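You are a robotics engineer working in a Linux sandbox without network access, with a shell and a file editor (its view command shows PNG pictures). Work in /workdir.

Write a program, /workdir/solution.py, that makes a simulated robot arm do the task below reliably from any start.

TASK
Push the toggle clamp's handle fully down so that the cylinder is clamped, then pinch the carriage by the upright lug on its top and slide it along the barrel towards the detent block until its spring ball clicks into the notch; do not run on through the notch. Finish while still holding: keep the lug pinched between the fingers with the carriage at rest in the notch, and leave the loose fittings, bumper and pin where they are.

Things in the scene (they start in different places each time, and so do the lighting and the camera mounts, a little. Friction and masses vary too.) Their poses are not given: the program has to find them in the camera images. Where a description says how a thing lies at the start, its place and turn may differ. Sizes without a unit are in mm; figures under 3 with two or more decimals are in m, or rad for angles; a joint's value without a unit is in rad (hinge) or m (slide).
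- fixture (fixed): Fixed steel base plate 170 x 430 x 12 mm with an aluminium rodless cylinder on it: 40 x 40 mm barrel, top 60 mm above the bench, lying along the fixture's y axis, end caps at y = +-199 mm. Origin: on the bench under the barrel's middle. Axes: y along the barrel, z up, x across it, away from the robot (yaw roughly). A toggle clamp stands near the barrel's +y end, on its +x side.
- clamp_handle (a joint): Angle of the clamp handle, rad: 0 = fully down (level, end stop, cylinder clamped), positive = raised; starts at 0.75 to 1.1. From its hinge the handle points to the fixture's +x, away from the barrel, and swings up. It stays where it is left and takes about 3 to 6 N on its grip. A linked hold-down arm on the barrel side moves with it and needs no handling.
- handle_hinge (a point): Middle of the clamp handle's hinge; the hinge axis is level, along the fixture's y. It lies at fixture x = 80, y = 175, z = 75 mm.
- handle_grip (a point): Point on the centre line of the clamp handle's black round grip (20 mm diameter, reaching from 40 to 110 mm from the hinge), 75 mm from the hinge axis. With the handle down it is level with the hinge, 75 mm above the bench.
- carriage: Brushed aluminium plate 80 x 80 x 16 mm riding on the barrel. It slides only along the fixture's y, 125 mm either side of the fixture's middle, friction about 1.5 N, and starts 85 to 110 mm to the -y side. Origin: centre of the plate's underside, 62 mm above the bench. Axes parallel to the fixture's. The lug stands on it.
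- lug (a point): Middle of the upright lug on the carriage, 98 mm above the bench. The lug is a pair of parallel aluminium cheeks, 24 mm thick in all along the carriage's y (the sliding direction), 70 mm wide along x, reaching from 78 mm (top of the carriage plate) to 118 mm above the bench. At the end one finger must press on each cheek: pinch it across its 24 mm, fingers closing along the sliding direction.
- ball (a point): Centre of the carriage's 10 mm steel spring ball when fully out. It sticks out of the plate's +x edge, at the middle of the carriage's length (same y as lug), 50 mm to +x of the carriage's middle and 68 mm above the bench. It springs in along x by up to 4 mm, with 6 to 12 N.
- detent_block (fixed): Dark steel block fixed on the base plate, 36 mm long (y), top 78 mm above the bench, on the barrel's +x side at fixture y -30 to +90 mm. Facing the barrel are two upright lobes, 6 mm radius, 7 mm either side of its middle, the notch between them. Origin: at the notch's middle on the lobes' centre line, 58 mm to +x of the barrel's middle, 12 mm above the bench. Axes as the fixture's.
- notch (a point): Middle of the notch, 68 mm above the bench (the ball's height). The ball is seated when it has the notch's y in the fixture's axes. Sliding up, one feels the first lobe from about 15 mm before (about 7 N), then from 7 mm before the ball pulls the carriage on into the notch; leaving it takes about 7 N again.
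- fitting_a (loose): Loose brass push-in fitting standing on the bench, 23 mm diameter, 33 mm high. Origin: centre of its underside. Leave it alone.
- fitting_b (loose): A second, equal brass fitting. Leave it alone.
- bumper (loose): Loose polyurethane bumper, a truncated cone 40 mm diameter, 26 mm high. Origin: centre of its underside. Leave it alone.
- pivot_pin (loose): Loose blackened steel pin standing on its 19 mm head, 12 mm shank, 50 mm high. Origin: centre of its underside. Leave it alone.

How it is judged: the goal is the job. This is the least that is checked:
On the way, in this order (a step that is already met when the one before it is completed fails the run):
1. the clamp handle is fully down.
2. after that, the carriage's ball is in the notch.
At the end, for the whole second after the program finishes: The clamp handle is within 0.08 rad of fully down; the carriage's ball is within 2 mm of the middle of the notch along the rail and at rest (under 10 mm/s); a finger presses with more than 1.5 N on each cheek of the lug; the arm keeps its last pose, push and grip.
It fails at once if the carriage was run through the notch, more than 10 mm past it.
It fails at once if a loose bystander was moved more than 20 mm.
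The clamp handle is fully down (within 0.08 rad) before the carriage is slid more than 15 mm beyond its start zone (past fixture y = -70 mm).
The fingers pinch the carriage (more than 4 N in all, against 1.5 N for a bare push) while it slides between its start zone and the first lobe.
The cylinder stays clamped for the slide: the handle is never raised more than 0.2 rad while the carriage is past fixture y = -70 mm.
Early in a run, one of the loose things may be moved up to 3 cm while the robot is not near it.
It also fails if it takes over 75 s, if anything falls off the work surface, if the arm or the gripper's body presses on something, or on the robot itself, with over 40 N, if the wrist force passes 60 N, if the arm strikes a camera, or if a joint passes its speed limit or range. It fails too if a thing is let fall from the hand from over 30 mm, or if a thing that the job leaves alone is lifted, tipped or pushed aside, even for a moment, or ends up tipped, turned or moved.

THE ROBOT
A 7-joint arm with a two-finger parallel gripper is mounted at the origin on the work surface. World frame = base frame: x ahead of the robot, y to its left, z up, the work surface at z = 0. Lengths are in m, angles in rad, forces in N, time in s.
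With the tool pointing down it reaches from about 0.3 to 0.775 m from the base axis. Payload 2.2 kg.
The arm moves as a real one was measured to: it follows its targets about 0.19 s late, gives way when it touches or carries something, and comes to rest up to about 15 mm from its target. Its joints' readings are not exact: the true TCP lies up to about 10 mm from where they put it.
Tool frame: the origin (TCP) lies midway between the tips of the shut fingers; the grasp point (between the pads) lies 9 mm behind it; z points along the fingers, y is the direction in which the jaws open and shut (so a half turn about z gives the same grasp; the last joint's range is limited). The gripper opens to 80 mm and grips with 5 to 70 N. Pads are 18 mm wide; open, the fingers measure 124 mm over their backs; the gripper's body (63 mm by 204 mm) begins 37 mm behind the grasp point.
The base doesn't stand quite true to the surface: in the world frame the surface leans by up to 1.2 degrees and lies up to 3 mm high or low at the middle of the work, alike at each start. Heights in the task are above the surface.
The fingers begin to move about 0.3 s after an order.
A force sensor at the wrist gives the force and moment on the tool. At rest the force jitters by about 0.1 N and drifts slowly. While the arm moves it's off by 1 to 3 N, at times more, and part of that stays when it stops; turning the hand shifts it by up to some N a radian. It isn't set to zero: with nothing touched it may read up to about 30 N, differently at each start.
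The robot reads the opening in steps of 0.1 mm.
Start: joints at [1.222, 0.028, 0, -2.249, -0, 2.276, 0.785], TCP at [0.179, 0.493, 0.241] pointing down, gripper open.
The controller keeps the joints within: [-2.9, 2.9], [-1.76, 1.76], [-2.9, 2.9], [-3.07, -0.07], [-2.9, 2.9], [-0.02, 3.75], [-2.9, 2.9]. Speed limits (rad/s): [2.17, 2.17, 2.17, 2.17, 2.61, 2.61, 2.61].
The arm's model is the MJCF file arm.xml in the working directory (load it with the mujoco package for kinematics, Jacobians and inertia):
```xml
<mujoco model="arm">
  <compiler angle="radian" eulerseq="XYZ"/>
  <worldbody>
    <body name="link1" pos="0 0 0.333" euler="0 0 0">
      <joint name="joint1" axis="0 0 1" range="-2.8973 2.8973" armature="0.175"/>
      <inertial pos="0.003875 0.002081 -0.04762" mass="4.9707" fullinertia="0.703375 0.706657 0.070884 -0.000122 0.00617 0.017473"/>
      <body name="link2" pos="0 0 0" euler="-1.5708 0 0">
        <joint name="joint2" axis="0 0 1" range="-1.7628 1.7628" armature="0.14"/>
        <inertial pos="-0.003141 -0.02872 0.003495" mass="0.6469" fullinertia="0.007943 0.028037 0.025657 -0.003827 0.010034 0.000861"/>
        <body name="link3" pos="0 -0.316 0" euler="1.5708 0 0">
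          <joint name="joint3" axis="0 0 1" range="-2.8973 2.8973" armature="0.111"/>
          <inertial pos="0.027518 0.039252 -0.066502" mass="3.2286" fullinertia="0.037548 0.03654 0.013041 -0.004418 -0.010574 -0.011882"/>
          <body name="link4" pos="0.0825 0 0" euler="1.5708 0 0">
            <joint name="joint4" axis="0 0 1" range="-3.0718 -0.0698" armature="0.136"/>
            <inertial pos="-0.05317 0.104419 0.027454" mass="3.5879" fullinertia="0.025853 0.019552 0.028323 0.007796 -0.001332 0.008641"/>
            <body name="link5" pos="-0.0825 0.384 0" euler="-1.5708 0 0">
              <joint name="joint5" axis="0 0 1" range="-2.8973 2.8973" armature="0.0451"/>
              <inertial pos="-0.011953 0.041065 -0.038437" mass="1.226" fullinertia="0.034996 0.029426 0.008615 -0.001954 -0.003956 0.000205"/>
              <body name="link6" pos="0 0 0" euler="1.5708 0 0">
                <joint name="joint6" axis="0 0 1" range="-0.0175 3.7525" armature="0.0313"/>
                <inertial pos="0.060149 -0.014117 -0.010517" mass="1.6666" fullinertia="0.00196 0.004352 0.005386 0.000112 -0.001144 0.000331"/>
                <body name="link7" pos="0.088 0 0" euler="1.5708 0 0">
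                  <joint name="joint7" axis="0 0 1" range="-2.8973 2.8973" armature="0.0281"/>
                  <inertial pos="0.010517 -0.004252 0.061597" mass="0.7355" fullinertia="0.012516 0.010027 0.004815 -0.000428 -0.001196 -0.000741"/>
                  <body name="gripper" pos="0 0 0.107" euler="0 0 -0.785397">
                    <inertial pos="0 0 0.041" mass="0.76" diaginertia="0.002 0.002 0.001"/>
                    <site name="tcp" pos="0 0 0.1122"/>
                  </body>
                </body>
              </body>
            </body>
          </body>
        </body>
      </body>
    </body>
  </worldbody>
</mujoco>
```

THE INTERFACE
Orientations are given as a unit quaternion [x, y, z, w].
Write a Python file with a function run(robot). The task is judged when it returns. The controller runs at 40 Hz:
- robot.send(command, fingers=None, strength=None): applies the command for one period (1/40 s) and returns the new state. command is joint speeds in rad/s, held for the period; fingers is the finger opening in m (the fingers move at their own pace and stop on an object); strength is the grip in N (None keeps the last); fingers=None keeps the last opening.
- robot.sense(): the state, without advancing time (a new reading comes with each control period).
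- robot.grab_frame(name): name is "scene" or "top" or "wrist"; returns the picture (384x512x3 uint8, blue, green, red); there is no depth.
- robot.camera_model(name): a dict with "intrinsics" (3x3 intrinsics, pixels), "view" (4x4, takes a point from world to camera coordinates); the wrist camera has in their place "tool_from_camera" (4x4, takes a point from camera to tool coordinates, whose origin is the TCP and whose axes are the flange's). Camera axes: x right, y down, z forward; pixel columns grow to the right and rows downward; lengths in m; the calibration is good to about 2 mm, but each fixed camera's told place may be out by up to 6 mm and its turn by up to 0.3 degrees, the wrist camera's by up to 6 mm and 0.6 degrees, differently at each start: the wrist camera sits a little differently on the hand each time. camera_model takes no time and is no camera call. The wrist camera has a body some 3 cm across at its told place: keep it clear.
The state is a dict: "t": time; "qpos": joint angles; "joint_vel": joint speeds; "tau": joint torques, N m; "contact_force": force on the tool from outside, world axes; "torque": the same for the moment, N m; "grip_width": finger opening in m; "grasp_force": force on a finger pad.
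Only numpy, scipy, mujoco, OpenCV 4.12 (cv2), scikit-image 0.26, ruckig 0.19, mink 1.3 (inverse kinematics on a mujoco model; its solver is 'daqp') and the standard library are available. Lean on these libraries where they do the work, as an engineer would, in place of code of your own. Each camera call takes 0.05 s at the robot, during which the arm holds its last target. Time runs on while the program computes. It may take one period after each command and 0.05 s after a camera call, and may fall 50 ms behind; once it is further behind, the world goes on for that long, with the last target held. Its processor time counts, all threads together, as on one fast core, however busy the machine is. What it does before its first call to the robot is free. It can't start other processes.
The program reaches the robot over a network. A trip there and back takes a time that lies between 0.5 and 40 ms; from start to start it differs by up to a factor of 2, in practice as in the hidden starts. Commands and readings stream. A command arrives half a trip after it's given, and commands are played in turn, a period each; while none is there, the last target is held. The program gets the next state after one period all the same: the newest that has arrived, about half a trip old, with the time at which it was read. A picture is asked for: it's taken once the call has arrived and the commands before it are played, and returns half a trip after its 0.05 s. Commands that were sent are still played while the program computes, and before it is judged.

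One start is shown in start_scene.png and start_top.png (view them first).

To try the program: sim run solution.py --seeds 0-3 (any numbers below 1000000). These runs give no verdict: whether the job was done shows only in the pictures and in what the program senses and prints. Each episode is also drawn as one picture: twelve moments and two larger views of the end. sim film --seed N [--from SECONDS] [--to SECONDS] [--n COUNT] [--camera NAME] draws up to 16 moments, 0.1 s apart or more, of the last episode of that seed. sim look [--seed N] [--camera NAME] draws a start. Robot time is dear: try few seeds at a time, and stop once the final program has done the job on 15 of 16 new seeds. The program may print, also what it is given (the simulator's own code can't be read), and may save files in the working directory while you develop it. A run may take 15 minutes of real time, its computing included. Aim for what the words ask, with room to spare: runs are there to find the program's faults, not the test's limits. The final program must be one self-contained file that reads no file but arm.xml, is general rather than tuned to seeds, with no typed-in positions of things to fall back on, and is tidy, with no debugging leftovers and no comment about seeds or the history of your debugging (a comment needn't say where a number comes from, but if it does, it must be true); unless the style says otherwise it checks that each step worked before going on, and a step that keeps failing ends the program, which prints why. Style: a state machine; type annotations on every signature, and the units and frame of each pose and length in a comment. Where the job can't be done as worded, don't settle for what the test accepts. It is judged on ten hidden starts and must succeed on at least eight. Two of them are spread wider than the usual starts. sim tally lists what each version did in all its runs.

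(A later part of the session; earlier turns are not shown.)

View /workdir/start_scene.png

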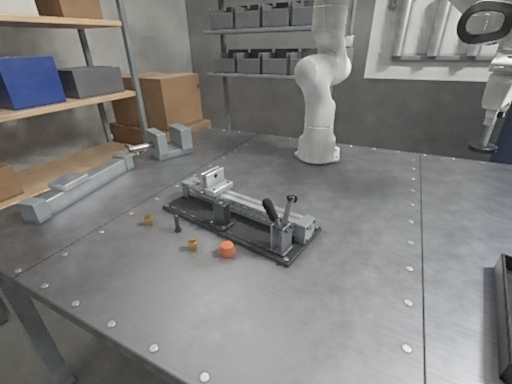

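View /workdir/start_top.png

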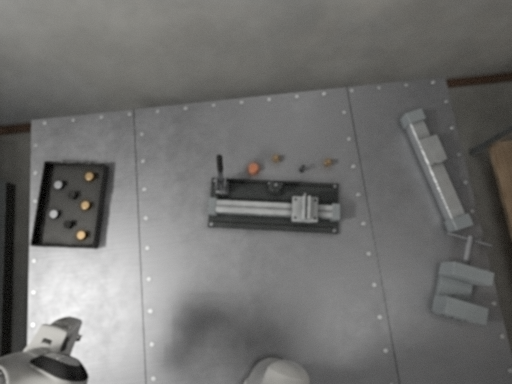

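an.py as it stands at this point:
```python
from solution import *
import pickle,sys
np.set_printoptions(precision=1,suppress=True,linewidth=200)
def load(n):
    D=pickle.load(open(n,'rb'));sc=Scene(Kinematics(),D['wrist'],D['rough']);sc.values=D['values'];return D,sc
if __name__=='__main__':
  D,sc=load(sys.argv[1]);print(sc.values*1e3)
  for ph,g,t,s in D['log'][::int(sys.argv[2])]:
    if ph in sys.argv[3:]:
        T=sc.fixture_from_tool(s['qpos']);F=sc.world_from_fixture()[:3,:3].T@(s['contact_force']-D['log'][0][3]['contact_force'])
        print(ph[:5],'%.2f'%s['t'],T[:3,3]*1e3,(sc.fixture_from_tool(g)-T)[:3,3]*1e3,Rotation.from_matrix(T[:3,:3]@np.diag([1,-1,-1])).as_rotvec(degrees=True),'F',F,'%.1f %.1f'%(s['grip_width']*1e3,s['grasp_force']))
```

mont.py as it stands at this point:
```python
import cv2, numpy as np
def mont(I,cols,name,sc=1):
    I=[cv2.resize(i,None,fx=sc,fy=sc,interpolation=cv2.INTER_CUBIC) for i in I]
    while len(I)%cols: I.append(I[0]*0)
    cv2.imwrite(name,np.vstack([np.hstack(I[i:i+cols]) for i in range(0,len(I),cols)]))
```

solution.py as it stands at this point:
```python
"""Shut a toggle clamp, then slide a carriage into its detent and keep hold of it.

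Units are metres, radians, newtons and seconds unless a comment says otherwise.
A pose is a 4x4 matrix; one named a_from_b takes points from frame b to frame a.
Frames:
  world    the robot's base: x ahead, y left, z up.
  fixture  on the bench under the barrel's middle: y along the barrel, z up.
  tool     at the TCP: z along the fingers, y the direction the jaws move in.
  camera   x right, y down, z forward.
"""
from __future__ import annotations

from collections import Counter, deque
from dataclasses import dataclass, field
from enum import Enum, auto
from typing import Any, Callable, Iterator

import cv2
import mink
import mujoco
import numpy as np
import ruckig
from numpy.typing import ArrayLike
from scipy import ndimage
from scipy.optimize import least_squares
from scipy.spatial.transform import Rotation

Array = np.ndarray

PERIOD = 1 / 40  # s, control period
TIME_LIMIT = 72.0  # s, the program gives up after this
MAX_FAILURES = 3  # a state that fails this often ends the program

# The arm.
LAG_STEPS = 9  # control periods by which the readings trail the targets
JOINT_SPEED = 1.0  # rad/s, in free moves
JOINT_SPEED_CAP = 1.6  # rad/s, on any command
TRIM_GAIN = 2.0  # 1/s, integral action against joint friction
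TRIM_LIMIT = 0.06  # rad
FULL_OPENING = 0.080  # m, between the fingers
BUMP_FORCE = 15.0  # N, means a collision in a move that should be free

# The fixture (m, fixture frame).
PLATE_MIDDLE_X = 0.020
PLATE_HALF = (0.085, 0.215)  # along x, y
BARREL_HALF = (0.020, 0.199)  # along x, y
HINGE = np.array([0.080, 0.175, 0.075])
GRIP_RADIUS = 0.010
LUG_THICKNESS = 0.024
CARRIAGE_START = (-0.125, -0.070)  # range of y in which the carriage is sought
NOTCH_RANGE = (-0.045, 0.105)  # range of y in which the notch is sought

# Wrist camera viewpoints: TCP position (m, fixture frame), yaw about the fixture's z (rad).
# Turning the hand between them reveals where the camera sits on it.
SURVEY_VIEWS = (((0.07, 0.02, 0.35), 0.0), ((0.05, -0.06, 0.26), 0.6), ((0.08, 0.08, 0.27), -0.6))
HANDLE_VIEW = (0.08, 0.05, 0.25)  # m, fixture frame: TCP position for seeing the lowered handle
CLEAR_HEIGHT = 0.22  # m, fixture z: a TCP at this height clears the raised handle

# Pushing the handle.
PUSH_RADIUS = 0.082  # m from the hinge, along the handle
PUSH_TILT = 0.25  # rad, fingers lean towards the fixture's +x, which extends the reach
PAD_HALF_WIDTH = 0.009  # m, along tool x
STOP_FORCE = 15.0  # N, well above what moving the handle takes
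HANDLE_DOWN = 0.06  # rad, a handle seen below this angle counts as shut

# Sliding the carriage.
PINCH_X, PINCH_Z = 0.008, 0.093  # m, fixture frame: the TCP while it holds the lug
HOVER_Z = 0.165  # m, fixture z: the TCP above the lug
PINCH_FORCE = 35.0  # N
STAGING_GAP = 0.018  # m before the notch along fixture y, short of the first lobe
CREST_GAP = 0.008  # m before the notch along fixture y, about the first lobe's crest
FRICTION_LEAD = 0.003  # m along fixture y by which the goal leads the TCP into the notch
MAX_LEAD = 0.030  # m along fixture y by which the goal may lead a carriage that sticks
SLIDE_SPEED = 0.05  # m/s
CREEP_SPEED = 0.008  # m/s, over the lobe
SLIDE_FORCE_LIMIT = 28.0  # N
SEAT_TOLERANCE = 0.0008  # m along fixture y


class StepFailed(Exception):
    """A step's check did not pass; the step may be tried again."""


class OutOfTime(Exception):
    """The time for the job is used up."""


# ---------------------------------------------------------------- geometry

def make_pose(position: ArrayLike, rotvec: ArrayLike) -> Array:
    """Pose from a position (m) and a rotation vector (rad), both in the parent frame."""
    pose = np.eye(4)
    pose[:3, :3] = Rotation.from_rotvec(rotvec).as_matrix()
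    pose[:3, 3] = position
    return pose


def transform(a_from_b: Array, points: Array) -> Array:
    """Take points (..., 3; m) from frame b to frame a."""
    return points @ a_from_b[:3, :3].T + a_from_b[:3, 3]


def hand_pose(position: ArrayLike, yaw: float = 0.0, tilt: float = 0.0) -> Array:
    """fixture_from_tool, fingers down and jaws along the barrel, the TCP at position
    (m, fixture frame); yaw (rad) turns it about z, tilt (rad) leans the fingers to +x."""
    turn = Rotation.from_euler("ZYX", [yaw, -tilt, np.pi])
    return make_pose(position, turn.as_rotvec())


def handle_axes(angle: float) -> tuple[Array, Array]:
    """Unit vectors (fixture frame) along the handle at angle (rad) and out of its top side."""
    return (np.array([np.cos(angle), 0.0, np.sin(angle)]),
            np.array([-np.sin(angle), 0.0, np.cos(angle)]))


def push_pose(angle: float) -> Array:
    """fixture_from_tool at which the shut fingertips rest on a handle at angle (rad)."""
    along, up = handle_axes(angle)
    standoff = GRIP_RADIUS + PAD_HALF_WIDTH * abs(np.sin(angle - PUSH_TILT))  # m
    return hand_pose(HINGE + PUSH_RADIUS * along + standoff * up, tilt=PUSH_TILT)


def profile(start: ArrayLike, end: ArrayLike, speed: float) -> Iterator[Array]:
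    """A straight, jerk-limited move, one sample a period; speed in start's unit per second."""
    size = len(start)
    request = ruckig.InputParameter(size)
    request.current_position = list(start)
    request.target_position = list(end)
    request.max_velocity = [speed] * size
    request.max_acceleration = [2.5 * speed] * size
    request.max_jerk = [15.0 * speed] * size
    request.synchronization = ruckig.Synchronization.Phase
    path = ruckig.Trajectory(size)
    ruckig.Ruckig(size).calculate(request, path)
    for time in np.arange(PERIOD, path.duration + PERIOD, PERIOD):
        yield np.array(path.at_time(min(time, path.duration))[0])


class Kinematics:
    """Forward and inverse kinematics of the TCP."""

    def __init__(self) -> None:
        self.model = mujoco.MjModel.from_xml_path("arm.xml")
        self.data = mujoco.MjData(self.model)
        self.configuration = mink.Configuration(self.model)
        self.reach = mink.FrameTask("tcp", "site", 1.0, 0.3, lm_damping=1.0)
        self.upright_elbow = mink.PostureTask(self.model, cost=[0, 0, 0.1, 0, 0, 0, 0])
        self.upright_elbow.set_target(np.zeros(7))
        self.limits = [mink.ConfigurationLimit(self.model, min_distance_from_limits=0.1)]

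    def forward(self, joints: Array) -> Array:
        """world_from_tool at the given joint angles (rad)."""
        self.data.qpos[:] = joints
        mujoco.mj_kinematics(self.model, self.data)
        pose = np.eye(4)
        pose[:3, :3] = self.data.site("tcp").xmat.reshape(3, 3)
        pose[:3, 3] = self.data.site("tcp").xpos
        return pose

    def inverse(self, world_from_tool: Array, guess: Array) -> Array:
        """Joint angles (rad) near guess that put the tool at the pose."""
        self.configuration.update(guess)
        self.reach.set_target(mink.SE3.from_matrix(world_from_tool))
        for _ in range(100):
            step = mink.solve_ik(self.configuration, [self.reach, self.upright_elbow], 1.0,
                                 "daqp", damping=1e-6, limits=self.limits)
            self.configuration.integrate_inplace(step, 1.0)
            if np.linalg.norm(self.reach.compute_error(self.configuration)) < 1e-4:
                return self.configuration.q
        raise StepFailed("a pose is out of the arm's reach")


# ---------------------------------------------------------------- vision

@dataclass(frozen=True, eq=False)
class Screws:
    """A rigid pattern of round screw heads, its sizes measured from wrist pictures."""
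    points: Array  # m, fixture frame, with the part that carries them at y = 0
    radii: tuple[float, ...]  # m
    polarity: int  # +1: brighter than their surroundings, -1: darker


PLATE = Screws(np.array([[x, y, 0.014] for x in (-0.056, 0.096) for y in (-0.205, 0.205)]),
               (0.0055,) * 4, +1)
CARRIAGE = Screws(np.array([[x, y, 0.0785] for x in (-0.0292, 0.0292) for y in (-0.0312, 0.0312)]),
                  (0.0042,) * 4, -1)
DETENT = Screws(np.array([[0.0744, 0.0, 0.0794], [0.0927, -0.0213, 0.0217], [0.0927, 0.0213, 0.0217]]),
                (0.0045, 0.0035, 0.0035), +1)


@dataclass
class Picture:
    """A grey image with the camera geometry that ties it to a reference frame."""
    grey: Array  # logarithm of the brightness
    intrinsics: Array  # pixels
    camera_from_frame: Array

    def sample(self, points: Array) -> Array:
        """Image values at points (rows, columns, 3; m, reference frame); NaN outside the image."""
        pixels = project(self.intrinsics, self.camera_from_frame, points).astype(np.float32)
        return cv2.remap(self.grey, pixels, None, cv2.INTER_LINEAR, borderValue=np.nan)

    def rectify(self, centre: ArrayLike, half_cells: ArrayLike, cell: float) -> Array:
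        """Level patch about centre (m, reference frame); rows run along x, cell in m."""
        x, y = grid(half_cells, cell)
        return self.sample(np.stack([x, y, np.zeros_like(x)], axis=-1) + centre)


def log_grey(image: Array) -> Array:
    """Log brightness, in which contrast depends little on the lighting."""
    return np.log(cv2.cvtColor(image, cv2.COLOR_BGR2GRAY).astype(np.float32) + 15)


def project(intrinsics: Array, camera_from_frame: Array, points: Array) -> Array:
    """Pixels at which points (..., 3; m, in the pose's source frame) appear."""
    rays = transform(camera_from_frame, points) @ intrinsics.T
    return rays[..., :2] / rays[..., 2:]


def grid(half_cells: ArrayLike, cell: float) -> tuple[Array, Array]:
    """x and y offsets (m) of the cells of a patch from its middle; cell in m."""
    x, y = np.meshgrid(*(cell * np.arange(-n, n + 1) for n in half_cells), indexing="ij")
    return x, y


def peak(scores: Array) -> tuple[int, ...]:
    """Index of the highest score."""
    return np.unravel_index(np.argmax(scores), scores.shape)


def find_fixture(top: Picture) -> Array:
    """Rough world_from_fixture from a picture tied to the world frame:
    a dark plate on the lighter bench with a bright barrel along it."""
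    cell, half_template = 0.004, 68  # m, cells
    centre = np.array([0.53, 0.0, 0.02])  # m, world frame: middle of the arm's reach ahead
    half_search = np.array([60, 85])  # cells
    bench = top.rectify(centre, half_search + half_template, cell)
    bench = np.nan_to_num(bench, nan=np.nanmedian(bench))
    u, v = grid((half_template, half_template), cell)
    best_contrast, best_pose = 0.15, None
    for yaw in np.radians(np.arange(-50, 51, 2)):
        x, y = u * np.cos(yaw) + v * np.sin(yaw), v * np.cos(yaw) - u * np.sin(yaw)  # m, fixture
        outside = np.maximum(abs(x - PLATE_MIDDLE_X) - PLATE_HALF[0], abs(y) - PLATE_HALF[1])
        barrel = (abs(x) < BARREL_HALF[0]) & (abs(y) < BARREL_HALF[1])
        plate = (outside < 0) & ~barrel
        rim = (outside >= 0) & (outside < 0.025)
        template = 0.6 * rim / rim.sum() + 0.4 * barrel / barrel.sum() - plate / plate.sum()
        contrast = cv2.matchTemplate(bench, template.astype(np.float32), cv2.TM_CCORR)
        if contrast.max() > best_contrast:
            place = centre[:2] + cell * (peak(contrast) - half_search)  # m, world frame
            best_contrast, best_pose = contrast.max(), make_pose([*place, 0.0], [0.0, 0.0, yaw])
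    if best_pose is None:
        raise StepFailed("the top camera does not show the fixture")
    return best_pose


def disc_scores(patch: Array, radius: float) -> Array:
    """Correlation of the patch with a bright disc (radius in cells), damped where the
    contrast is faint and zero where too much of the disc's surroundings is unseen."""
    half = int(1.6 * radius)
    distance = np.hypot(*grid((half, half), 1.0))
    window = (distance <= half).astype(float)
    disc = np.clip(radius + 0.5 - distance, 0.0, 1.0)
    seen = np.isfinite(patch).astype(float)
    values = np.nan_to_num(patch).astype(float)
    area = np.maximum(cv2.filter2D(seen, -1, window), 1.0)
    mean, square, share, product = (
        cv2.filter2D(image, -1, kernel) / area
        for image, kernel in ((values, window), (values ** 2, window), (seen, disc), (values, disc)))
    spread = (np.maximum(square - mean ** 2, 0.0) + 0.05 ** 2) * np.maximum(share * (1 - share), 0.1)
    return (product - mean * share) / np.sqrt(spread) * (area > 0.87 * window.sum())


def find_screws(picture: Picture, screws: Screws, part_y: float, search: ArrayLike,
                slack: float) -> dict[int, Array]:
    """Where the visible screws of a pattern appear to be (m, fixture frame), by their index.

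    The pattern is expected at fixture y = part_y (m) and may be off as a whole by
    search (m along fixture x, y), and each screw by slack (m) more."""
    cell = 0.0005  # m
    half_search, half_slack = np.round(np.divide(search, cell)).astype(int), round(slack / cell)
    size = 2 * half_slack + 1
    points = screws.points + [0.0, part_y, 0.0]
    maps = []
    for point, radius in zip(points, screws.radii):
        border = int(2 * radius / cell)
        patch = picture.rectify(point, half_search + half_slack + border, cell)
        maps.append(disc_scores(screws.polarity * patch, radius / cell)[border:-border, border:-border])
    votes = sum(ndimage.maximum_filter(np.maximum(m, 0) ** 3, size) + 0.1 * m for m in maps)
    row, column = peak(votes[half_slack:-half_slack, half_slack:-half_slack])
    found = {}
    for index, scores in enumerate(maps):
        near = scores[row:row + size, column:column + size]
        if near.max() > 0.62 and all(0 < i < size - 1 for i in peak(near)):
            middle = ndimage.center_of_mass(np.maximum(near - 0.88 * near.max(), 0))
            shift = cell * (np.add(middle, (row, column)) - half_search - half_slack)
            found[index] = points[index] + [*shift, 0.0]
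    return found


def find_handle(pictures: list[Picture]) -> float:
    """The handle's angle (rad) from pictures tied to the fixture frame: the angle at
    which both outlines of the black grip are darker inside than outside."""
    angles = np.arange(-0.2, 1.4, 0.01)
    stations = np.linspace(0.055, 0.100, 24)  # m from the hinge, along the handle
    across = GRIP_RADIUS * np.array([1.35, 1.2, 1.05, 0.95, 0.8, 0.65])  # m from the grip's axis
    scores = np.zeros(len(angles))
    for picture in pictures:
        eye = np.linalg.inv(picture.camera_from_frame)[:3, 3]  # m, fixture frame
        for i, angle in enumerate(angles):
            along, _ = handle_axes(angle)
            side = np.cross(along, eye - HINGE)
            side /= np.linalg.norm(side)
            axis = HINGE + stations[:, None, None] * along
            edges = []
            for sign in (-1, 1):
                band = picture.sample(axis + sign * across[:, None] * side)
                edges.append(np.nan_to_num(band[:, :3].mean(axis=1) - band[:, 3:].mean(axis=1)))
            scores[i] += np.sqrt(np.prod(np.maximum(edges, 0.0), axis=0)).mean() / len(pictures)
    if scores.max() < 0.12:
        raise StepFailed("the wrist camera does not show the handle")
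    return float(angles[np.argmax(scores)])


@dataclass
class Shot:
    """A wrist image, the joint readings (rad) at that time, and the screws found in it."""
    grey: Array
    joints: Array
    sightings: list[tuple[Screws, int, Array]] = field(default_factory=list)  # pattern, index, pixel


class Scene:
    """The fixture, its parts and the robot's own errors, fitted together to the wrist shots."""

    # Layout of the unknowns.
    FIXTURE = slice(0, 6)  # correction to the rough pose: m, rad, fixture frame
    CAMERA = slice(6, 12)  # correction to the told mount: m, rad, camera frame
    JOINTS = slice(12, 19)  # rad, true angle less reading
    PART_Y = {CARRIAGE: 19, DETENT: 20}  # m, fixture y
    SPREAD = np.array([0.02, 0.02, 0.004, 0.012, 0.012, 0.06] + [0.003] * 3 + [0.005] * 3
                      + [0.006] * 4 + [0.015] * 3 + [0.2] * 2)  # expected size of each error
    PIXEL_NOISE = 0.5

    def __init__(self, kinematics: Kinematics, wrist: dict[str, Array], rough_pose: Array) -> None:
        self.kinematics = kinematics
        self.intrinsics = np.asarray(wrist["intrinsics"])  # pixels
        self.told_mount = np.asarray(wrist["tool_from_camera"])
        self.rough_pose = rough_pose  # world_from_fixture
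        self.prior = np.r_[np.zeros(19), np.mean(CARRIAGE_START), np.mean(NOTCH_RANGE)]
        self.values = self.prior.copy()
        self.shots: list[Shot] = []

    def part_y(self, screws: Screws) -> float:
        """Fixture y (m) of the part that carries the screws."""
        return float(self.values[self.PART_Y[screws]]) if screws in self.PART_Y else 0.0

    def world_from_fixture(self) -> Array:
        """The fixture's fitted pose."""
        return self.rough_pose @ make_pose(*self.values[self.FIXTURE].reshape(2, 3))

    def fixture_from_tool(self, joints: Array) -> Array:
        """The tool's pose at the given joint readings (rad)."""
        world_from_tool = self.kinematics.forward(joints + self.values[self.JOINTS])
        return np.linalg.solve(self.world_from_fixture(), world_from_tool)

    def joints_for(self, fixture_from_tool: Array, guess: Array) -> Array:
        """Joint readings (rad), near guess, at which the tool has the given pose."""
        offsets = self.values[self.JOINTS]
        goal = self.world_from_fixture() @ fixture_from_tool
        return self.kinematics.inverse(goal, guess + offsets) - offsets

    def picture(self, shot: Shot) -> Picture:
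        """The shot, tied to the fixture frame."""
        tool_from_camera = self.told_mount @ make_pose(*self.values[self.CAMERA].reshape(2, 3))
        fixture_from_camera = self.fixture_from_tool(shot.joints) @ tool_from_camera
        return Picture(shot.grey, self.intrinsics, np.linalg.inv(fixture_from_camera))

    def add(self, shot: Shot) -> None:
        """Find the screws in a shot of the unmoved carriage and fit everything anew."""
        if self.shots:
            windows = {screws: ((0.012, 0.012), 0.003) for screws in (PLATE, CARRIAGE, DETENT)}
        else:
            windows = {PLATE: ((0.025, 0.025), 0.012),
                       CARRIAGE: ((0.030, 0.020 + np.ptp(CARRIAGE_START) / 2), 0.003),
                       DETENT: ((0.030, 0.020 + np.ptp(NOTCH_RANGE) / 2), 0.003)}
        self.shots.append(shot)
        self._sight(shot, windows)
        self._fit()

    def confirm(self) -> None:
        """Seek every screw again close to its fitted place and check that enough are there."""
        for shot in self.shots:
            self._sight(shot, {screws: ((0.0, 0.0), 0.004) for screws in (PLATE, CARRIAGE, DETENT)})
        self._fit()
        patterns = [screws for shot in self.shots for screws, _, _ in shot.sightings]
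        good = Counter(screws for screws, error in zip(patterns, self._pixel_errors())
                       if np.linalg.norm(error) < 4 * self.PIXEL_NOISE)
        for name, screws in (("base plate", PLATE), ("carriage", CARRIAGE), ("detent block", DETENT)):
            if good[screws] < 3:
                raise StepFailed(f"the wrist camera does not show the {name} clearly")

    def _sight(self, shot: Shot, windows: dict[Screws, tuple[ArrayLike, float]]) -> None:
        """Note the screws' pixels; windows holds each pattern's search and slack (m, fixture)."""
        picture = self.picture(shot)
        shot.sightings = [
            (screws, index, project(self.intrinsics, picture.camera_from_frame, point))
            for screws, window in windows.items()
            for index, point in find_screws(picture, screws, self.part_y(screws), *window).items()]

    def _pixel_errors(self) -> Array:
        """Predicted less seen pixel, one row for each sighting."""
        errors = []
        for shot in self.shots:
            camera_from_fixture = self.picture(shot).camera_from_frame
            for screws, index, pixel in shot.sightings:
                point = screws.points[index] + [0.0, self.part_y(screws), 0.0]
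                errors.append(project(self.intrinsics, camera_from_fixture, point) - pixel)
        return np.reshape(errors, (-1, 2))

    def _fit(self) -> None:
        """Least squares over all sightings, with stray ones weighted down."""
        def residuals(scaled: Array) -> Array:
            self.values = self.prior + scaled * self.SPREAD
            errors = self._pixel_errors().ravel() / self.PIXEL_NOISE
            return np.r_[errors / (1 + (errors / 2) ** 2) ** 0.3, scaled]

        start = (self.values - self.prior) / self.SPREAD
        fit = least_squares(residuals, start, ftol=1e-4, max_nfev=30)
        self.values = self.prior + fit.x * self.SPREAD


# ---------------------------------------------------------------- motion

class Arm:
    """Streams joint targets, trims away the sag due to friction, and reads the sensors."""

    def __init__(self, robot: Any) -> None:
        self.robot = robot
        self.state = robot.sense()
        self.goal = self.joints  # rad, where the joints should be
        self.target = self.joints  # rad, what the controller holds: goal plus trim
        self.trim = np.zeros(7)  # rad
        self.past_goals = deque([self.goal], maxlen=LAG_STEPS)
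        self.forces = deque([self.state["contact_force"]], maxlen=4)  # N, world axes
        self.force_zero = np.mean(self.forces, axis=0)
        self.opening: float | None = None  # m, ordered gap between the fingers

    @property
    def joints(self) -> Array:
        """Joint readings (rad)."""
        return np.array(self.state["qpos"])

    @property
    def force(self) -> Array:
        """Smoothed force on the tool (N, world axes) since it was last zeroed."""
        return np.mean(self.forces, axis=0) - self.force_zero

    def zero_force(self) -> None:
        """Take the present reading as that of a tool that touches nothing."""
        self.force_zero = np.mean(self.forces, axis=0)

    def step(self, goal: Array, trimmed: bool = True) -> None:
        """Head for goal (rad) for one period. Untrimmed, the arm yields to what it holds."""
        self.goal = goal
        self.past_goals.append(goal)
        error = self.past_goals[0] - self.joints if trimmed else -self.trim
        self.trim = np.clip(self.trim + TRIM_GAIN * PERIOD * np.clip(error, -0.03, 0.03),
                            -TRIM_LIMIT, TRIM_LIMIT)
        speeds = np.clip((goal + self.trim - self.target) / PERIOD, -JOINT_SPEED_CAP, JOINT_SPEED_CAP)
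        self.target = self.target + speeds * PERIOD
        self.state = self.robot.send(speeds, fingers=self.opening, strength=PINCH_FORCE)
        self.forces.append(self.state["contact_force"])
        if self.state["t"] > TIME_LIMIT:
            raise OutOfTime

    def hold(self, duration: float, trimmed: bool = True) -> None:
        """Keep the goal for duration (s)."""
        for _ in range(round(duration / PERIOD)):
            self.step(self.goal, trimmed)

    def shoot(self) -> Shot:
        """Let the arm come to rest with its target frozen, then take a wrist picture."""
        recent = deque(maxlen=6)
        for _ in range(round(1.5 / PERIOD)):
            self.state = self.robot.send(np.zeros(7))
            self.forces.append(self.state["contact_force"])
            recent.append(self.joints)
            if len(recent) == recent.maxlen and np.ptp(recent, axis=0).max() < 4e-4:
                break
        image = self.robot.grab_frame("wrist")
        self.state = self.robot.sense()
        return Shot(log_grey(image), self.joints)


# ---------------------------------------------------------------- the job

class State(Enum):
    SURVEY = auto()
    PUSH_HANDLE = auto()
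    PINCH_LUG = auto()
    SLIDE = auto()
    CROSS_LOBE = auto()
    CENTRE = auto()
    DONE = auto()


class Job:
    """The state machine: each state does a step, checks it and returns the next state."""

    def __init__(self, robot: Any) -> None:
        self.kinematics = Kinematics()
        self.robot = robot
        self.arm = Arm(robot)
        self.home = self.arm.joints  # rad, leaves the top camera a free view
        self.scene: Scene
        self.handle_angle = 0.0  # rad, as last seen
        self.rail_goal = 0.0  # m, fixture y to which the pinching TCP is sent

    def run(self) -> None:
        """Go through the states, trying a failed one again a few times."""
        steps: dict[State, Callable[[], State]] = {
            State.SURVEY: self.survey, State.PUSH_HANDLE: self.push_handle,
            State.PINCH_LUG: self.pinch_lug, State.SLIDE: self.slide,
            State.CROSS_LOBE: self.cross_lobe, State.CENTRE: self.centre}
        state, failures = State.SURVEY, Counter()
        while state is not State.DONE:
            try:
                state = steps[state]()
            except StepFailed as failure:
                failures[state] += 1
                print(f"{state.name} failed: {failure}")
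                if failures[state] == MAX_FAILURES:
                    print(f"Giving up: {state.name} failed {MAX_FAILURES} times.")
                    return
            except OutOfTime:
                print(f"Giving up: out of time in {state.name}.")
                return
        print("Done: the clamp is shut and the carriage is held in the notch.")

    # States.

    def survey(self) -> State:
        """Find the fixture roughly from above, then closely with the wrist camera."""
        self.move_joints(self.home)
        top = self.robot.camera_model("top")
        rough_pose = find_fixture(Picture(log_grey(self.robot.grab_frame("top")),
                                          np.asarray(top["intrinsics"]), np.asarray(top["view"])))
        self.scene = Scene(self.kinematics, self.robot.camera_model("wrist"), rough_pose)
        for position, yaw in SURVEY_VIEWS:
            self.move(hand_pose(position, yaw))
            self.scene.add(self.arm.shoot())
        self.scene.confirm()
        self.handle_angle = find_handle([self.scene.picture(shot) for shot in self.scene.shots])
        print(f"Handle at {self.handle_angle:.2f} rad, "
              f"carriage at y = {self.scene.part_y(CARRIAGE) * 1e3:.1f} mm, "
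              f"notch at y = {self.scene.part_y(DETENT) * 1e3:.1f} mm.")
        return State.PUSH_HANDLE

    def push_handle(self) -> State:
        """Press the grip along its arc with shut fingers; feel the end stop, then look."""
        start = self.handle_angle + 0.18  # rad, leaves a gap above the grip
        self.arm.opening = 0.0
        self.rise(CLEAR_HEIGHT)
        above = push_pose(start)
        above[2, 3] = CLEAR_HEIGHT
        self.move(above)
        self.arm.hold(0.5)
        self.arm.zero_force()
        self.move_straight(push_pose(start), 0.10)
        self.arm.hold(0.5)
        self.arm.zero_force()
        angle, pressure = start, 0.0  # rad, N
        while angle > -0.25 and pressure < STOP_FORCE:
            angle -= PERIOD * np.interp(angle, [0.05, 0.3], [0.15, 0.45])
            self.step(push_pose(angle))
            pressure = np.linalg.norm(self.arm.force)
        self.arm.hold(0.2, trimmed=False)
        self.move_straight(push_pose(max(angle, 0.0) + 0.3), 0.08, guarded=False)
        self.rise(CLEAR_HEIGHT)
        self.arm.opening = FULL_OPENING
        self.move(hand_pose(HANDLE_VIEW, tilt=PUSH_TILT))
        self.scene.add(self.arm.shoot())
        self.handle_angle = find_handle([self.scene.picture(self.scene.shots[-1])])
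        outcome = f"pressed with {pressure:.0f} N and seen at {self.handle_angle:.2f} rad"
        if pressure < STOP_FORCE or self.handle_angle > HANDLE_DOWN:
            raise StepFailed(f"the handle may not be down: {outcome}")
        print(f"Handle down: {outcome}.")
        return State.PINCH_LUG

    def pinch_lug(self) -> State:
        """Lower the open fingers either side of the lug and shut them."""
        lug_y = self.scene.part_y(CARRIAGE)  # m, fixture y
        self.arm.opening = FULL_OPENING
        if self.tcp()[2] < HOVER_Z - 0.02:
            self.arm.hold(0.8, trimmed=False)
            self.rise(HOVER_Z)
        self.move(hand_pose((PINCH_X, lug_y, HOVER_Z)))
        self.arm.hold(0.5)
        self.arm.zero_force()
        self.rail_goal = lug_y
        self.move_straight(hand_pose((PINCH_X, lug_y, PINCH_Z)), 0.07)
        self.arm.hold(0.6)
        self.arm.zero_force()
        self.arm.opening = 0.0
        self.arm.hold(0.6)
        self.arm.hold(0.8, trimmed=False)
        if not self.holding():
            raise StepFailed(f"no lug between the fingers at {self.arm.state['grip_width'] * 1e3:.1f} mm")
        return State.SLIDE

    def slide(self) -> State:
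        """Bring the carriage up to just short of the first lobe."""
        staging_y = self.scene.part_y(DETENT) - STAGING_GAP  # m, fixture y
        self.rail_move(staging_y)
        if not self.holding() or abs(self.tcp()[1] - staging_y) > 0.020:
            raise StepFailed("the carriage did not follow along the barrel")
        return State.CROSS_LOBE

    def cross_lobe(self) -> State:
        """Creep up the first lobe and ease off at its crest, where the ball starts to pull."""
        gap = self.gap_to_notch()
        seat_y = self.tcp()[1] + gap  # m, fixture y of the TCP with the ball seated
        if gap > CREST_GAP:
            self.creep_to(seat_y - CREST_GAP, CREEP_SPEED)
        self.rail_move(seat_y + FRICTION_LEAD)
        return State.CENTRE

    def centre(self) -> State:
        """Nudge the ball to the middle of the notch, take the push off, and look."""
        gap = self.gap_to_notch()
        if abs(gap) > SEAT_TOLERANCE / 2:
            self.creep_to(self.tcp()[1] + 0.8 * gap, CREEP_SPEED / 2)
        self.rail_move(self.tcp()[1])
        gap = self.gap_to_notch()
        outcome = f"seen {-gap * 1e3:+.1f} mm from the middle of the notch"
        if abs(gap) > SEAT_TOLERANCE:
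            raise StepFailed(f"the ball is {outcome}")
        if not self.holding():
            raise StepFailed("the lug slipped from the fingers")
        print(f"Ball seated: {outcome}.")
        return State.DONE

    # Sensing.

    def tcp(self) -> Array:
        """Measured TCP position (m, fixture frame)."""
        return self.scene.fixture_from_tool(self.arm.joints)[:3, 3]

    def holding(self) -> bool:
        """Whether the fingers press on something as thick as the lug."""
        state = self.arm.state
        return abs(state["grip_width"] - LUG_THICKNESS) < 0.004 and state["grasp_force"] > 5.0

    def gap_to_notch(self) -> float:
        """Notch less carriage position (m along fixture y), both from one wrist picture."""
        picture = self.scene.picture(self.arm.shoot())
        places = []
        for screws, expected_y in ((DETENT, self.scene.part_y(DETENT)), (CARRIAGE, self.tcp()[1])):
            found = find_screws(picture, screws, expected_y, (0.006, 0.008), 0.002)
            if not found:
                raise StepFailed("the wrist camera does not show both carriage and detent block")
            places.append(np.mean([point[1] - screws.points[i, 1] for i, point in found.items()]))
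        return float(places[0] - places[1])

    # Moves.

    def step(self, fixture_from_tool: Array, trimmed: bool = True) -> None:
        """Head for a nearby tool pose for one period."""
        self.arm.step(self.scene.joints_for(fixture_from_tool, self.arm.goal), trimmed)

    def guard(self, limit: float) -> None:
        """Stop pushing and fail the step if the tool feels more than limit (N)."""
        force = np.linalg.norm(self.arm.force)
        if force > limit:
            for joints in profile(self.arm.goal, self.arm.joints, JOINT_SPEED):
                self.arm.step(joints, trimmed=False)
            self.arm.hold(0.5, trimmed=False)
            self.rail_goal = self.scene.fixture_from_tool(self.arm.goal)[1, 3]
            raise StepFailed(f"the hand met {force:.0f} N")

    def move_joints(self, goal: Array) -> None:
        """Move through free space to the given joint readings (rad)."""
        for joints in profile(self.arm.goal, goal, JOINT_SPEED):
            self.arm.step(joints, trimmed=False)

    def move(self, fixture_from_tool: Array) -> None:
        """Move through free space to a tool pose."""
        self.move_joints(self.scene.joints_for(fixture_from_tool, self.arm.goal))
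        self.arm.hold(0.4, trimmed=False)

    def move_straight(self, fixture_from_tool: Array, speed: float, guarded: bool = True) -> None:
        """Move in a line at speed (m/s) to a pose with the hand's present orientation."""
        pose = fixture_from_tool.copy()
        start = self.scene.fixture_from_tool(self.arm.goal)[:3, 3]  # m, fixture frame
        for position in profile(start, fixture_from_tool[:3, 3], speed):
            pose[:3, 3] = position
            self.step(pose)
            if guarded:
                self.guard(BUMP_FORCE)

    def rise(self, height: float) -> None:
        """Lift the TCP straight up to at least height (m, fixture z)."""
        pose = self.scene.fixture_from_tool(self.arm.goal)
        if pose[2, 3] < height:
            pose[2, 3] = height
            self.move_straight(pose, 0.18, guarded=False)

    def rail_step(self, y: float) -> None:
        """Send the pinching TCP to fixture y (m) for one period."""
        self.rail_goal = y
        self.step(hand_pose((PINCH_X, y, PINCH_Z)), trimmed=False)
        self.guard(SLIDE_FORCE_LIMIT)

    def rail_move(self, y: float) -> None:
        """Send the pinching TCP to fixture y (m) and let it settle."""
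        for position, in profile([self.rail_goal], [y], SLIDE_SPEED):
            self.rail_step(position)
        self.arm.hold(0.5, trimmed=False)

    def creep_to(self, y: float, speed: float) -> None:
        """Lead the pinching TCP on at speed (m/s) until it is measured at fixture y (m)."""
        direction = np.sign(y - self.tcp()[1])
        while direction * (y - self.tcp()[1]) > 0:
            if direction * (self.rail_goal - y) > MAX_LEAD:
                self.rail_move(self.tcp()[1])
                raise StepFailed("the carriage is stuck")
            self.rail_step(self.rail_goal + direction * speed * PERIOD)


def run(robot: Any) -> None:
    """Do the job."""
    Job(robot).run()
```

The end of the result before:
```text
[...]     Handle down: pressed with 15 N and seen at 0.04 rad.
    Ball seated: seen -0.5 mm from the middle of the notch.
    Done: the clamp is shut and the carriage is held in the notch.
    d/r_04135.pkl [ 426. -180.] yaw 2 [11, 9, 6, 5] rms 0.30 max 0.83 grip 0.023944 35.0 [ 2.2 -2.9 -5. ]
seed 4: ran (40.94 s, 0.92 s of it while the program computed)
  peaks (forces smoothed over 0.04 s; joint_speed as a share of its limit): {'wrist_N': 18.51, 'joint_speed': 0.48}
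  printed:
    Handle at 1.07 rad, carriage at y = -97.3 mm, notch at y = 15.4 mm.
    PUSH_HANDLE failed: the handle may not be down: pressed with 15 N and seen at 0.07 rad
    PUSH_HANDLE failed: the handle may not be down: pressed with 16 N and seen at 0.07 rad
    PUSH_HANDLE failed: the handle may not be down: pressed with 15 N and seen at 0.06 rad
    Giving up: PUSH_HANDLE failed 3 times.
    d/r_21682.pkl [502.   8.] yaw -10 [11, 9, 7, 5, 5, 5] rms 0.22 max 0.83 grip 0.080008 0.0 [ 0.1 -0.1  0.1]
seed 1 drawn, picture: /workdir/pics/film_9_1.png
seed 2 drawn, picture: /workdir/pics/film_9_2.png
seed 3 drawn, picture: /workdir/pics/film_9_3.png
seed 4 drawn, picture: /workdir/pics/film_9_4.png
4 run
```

```bash
cd /workdir; cat > t2.py <<'E'
from an import *
import glob
from mont import mont
I=[]
for n in sorted(glob.glob('d/r_*')):
    D,sc=load(n);L=[l for l in D['log'] if l[0]=='push_handle'];f0=L[0][3]['contact_force']
    P=np.array([sc.fixture_from_tool(l[3]['qpos'])[:3,3] for l in L]);F=np.array([l[3]['contact_force']-f0 for l in L]);G=np.array([l[3]['grasp_force'] for l in L])
    i=np.linalg.norm(F,axis=1).argmax();j=(G>0).argmax()
    sh=[Shot(log_grey(im),s['qpos']) for nm,im,s in D['img'][1:5]];a=find_handle([sc.picture(s) for s in sh[:3]])
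    print(n,'stop',P[i]*1e3,F[i],'first',((P[j]-push_pose(a)[:3,3])@handle_axes(a)[1]*1e3).round(1),[round(find_handle([sc.picture(s)]),2) for s in sh],sc.values[:19]*1e3)
    p=sc.picture(sh[3]);r=p.rectify([.11,.175,.075],(450,150),.0002);r=cv2.cvtColor(np.nan_to_num((r-2.7)*90).clip(0,255).astype(np.uint8),8)
    r[::3,150]=(0,0,255);r[300,::3]=(0,0,255);r[500,::3]=r[850,::3]=(0,255,0);I.append(r)
mont(I,5,'z.png')
E
python t2.py; python an.py d/r_21682.pkl 4 push_handle | sed -n 35,85p; sim film --seed 4 --from 15 --to 19 --n 4 --camera scene
```

View /workdir/z.png

```text
push_ 11.06 [ 83.3 172.8 152.2] [2.8 1.2 3.8] [  0.3 -14.1   0.5] F [-0.3  0.9  0. ] 0.4 0.0
push_ 11.16 [ 84.1 173.  153. ] [2.  0.9 3. ] [  0.3 -14.2   0.4] F [-0.2  0.4  0.1] 0.4 0.0
push_ 11.26 [ 84.9 173.3 153.9] [1.2 0.7 2.1] [  0.4 -14.3   0.3] F [-0.3  0.7  0.1] 0.4 0.0
push_ 11.36 [ 85.7 173.5 154.6] [2.5 0.6 1.1] [  0.4 -14.4   0.2] F [-0.4  0.4 -0.2] 0.4 0.0
push_ 11.46 [ 86.3 173.6 155.3] [ 5.7  0.5 -0.2] [  0.4 -14.5   0.2] F [-0.2  0.7 -0.2] 0.4 0.0
push_ 11.56 [ 88.1 173.5 156.5] [ 7.9  0.6 -2.3] [  0.5 -14.7   0.1] F [-0.7  0.5 -0.3] 0.4 0.0
push_ 11.66 [ 91.1 173.4 157.4] [ 8.8  0.8 -4.3] [  0.6 -14.9  -0. ] F [ 0.1  1.1 -0.2] 0.4 0.0
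push_ 11.76 [ 94.9 173.3 157.2] [ 8.8  1.  -5.4] [  0.6 -15.   -0.2] F [-0.2  1.1 -0.4] 0.4 0.0
push_ 11.86 [ 99.1 173.2 155.9] [ 8.4  1.1 -5.5] [  0.7 -15.2  -0.3] F [-0.4  0.1  0.2] 0.4 0.0
push_ 11.96 [103.5 173.4 153.9] [ 7.7  1.  -5.1] [  0.7 -15.2  -0.5] F [-0.1  0.3  0.6] 0.4 0.0
push_ 12.06 [107.3 173.6 151.6] [ 7.5  0.8 -4.6] [  0.6 -15.2  -0.6] F [-3.  -0.5  2.2] 0.4 1.8
push_ 12.16 [110.4 173.7 150.2] [ 8.   0.8 -5.2] [  0.5 -15.1  -0.7] F [-3.1  0.   2.4] 0.4 1.8
push_ 12.26 [113.4 173.6 148.7] [ 8.4  0.9 -5.9] [  0.3 -15.   -0.5] F [-3.   0.7  2. ] 0.4 1.8
push_ 12.36 [116.8 173.6 146.8] [ 8.4  1.  -6.3] [  0.2 -14.9  -0.4] F [-2.7 -0.1  2.4] 0.4 1.8
push_ 12.46 [120.6 173.5 144.3] [ 7.8  1.1 -6.4] [  0.  -14.8  -0.2] F [-2.9  0.   1.9] 0.4 1.7
push_ 12.56 [124.5 173.5 141.5] [ 7.1  1.2 -6.2] [ -0.1 -14.8   0. ] F [-3.  -0.   1.8] 0.4 1.7
push_ 12.66 [128.3 173.5 138.3] [ 6.2  1.3 -5.9] [ -0.1 -14.7   0.2] F [-2.7  0.4  2.2] 0.4 1.7
push_ 12.76 [131.9 173.5 135. ] [ 5.5  1.3 -5.5] [ -0.2 -14.7   0.3] F [-3.2  0.3  2.1] 0.4 1.7
push_ 12.86 [135.1 173.6 131.5] [ 4.9  1.3 -5.2] [ -0.1 -14.6   0.3] F [-3.   0.3  1.8] 0.4 1.6
push_ 12.96 [138.1 173.6 128. ] [ 4.5  1.3 -4.9] [ -0.1 -14.5   0.3] F [-3.1 -0.2  1.9] 0.4 1.6
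push_ 13.06 [140.7 173.6 124.6] [ 4.3  1.3 -4.8] [ -0.  -14.4   0.3] F [-3.4 -0.3  1.9] 0.4 1.6
push_ 13.16 [143.  173.7 121.1] [ 4.1  1.3 -4.9] [  0.  -14.2   0.2] F [-2.7 -0.4  1.3] 0.4 1.5
push_ 13.26 [145.1 173.7 117.7] [ 4.1  1.3 -5. ] [  0.1 -14.1   0.2] F [-3.2  0.2  1.8] 0.4 1.5
push_ 13.36 [147.  173.8 114.3] [ 4.1  1.3 -5.3] [  0.1 -14.    0.2] F [-4.2 -0.2  1.9] 0.4 1.5
push_ 13.46 [148.7 173.8 110.8] [ 4.1  1.3 -5.6] [  0.  -13.9   0.1] F [-3.3 -0.4  2. ] 0.4 1.5
push_ 13.56 [150.2 173.9 107.5] [ 3.8  1.3 -5.6] [  0.  -13.8   0.1] F [-3.5 -0.4  2.1] 0.4 1.5
push_ 13.66 [151.8 174.  104.3] [ 3.2  1.2 -4.9] [ -0.  -13.8   0.1] F [-4.1 -0.4  2.8] 0.4 1.6
push_ 13.76 [153.1 174.1 101.5] [ 2.7  1.1 -4.4] [ -0.  -13.7   0.1] F [-3.7 -0.9  2.5] 0.4 1.6
push_ 13.86 [154.2 174.2  99.2] [ 2.2  0.9 -4.1] [ -0.1 -13.6   0.1] F [-3.  -0.8  2.5] 0.4 1.6
push_ 13.96 [155.2 174.4  97.2] [ 1.7  0.8 -3.8] [ -0.1 -13.6   0.1] F [-3.5 -0.6  2.8] 0.4 1.6
push_ 14.06 [155.9 174.5  95.4] [ 1.4  0.8 -3.6] [ -0.1 -13.5   0. ] F [-3.3 -0.2  2.8] 0.4 1.6
push_ 14.16 [156.5 174.5  93.8] [ 1.2  0.7 -3.4] [ -0.1 -13.5   0. ] F [-3.  -0.3  2.9] 0.4 1.6
push_ 14.26 [157.  174.6  92.3] [ 1.   0.6 -3.2] [ -0.1 -13.5   0. ] F [-2.9 -0.4  2.9] 0.4 1.6
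push_ 14.36 [157.7 174.8  91. ] [ 0.5  0.5 -3. ] [ -0.  -13.6   0. ] F [-3.1 -0.7  3. ] 0.4 1.6
push_ 14.46 [158.1 174.9  90.3] [ 0.3  0.4 -3.4] [  0.1 -13.7   0. ] F [-5.3 -1.3  5.5] 0.4 2.8
push_ 14.56 [158.2 174.9  90.3] [ 0.4  0.3 -4.5] [  0.1 -13.8   0. ] F [-4.5 -1.3  5.2] 0.4 2.5
push_ 14.66 [158.5 175.   90.2] [ 0.3  0.2 -5.5] [  0.1 -13.8   0. ] F [-6.2 -1.8  6.8] 0.4 3.4
push_ 14.76 [158.5 175.1  90.1] [ 0.5  0.2 -6.5] [  0.2 -13.9   0. ] F [-7.  -2.3  7.8] 0.4 3.9
push_ 14.86 [158.6 175.1  90. ] [ 0.6  0.2 -7.5] [  0.2 -13.9   0. ] F [-8.2 -2.6  8.9] 0.4 4.5
push_ 14.96 [158.6 175.1  89.9] [ 0.7  0.2 -8.5] [  0.2 -13.9   0. ] F [-9.3 -3.1 10.3] 0.4 5.2
push_ 15.06 [158.6 175.1  89.7] [ 0.8  0.2 -9.5] [  0.2 -13.9   0. ] F [-10.4  -3.5  11.8] 0.4 6.0
push_ 15.16 [158.6 175.1  89.6] [ 0.8  0.2 -9.4] [  0.2 -13.9   0. ] F [-11.   -3.9  12.9] 0.4 6.7
push_ 15.26 [158.6 175.1  89.6] [ 0.8  0.2 -9.3] [  0.2 -13.9   0. ] F [-10.8  -3.8  13.4] 0.4 6.8
push_ 15.36 [158.6 175.1  89.6] [ 0.8  0.2 -9.1] [  0.2 -13.9   0. ] F [-10.8  -3.8  13.4] 0.4 6.9
push_ 15.46 [158.5 175.1  89.5] [ 0.4  0.2 -7.7] [  0.2 -13.9   0. ] F [-10.7  -3.7  13.8] 0.4 7.0
push_ 15.56 [158.5 175.1  89.5] [-0.5  0.2 -4.3] [  0.2 -13.9   0. ] F [-10.5  -3.8  14. ] 0.4 7.1
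push_ 15.66 [158.5 175.1  89.5] [-1.9  0.1  0.8] [  0.2 -13.9   0. ] F [-10.8  -4.1  14.3] 0.4 7.3
push_ 15.76 [158.5 175.1  89.6] [-3.5  0.   6.4] [  0.2 -14.    0. ] F [-9.8 -3.8 12.9] 0.4 6.5
push_ 15.86 [158.5 175.2  89.8] [-4.8 -0.1 11.4] [  0.3 -14.    0. ] F [-8.  -4.  10.2] 0.4 5.1
push_ 15.96 [158.4 175.2  90.1] [-5.8 -0.1 14.7] [  0.4 -14.1   0. ] F [-6.  -3.3  7. ] 0.4 3.6
push_ 16.06 [159.  175.7  90.6] [-6.8 -0.6 15.8] [  0.5 -14.3   0.1] F [-2.5 -1.5  2.7] 0.4 1.4
picture: /workdir/pics/part_0_4.png
Traceback (most recent call last):
  File "/workdir/t2.py", line 10, in <module>
    print(n,'stop',P[i]*1e3,F[i],'first',((P[j]-push_pose(a)[:3,3])@handle_axes(a)[1]*1e3).round(1),[round(find_handle([sc.picture(s)]),2) for s in sh],sc.values[:19]*1e3)
                                                                                                           ~~~~~~~~~~~^^^^^^^^^^^^^^^^^
  File "/workdir/solution.py", line 321, in find_handle
    raise StepFailed("the wrist camera does not show the handle")
solution.StepFailed: the wrist camera does not show the handle
```

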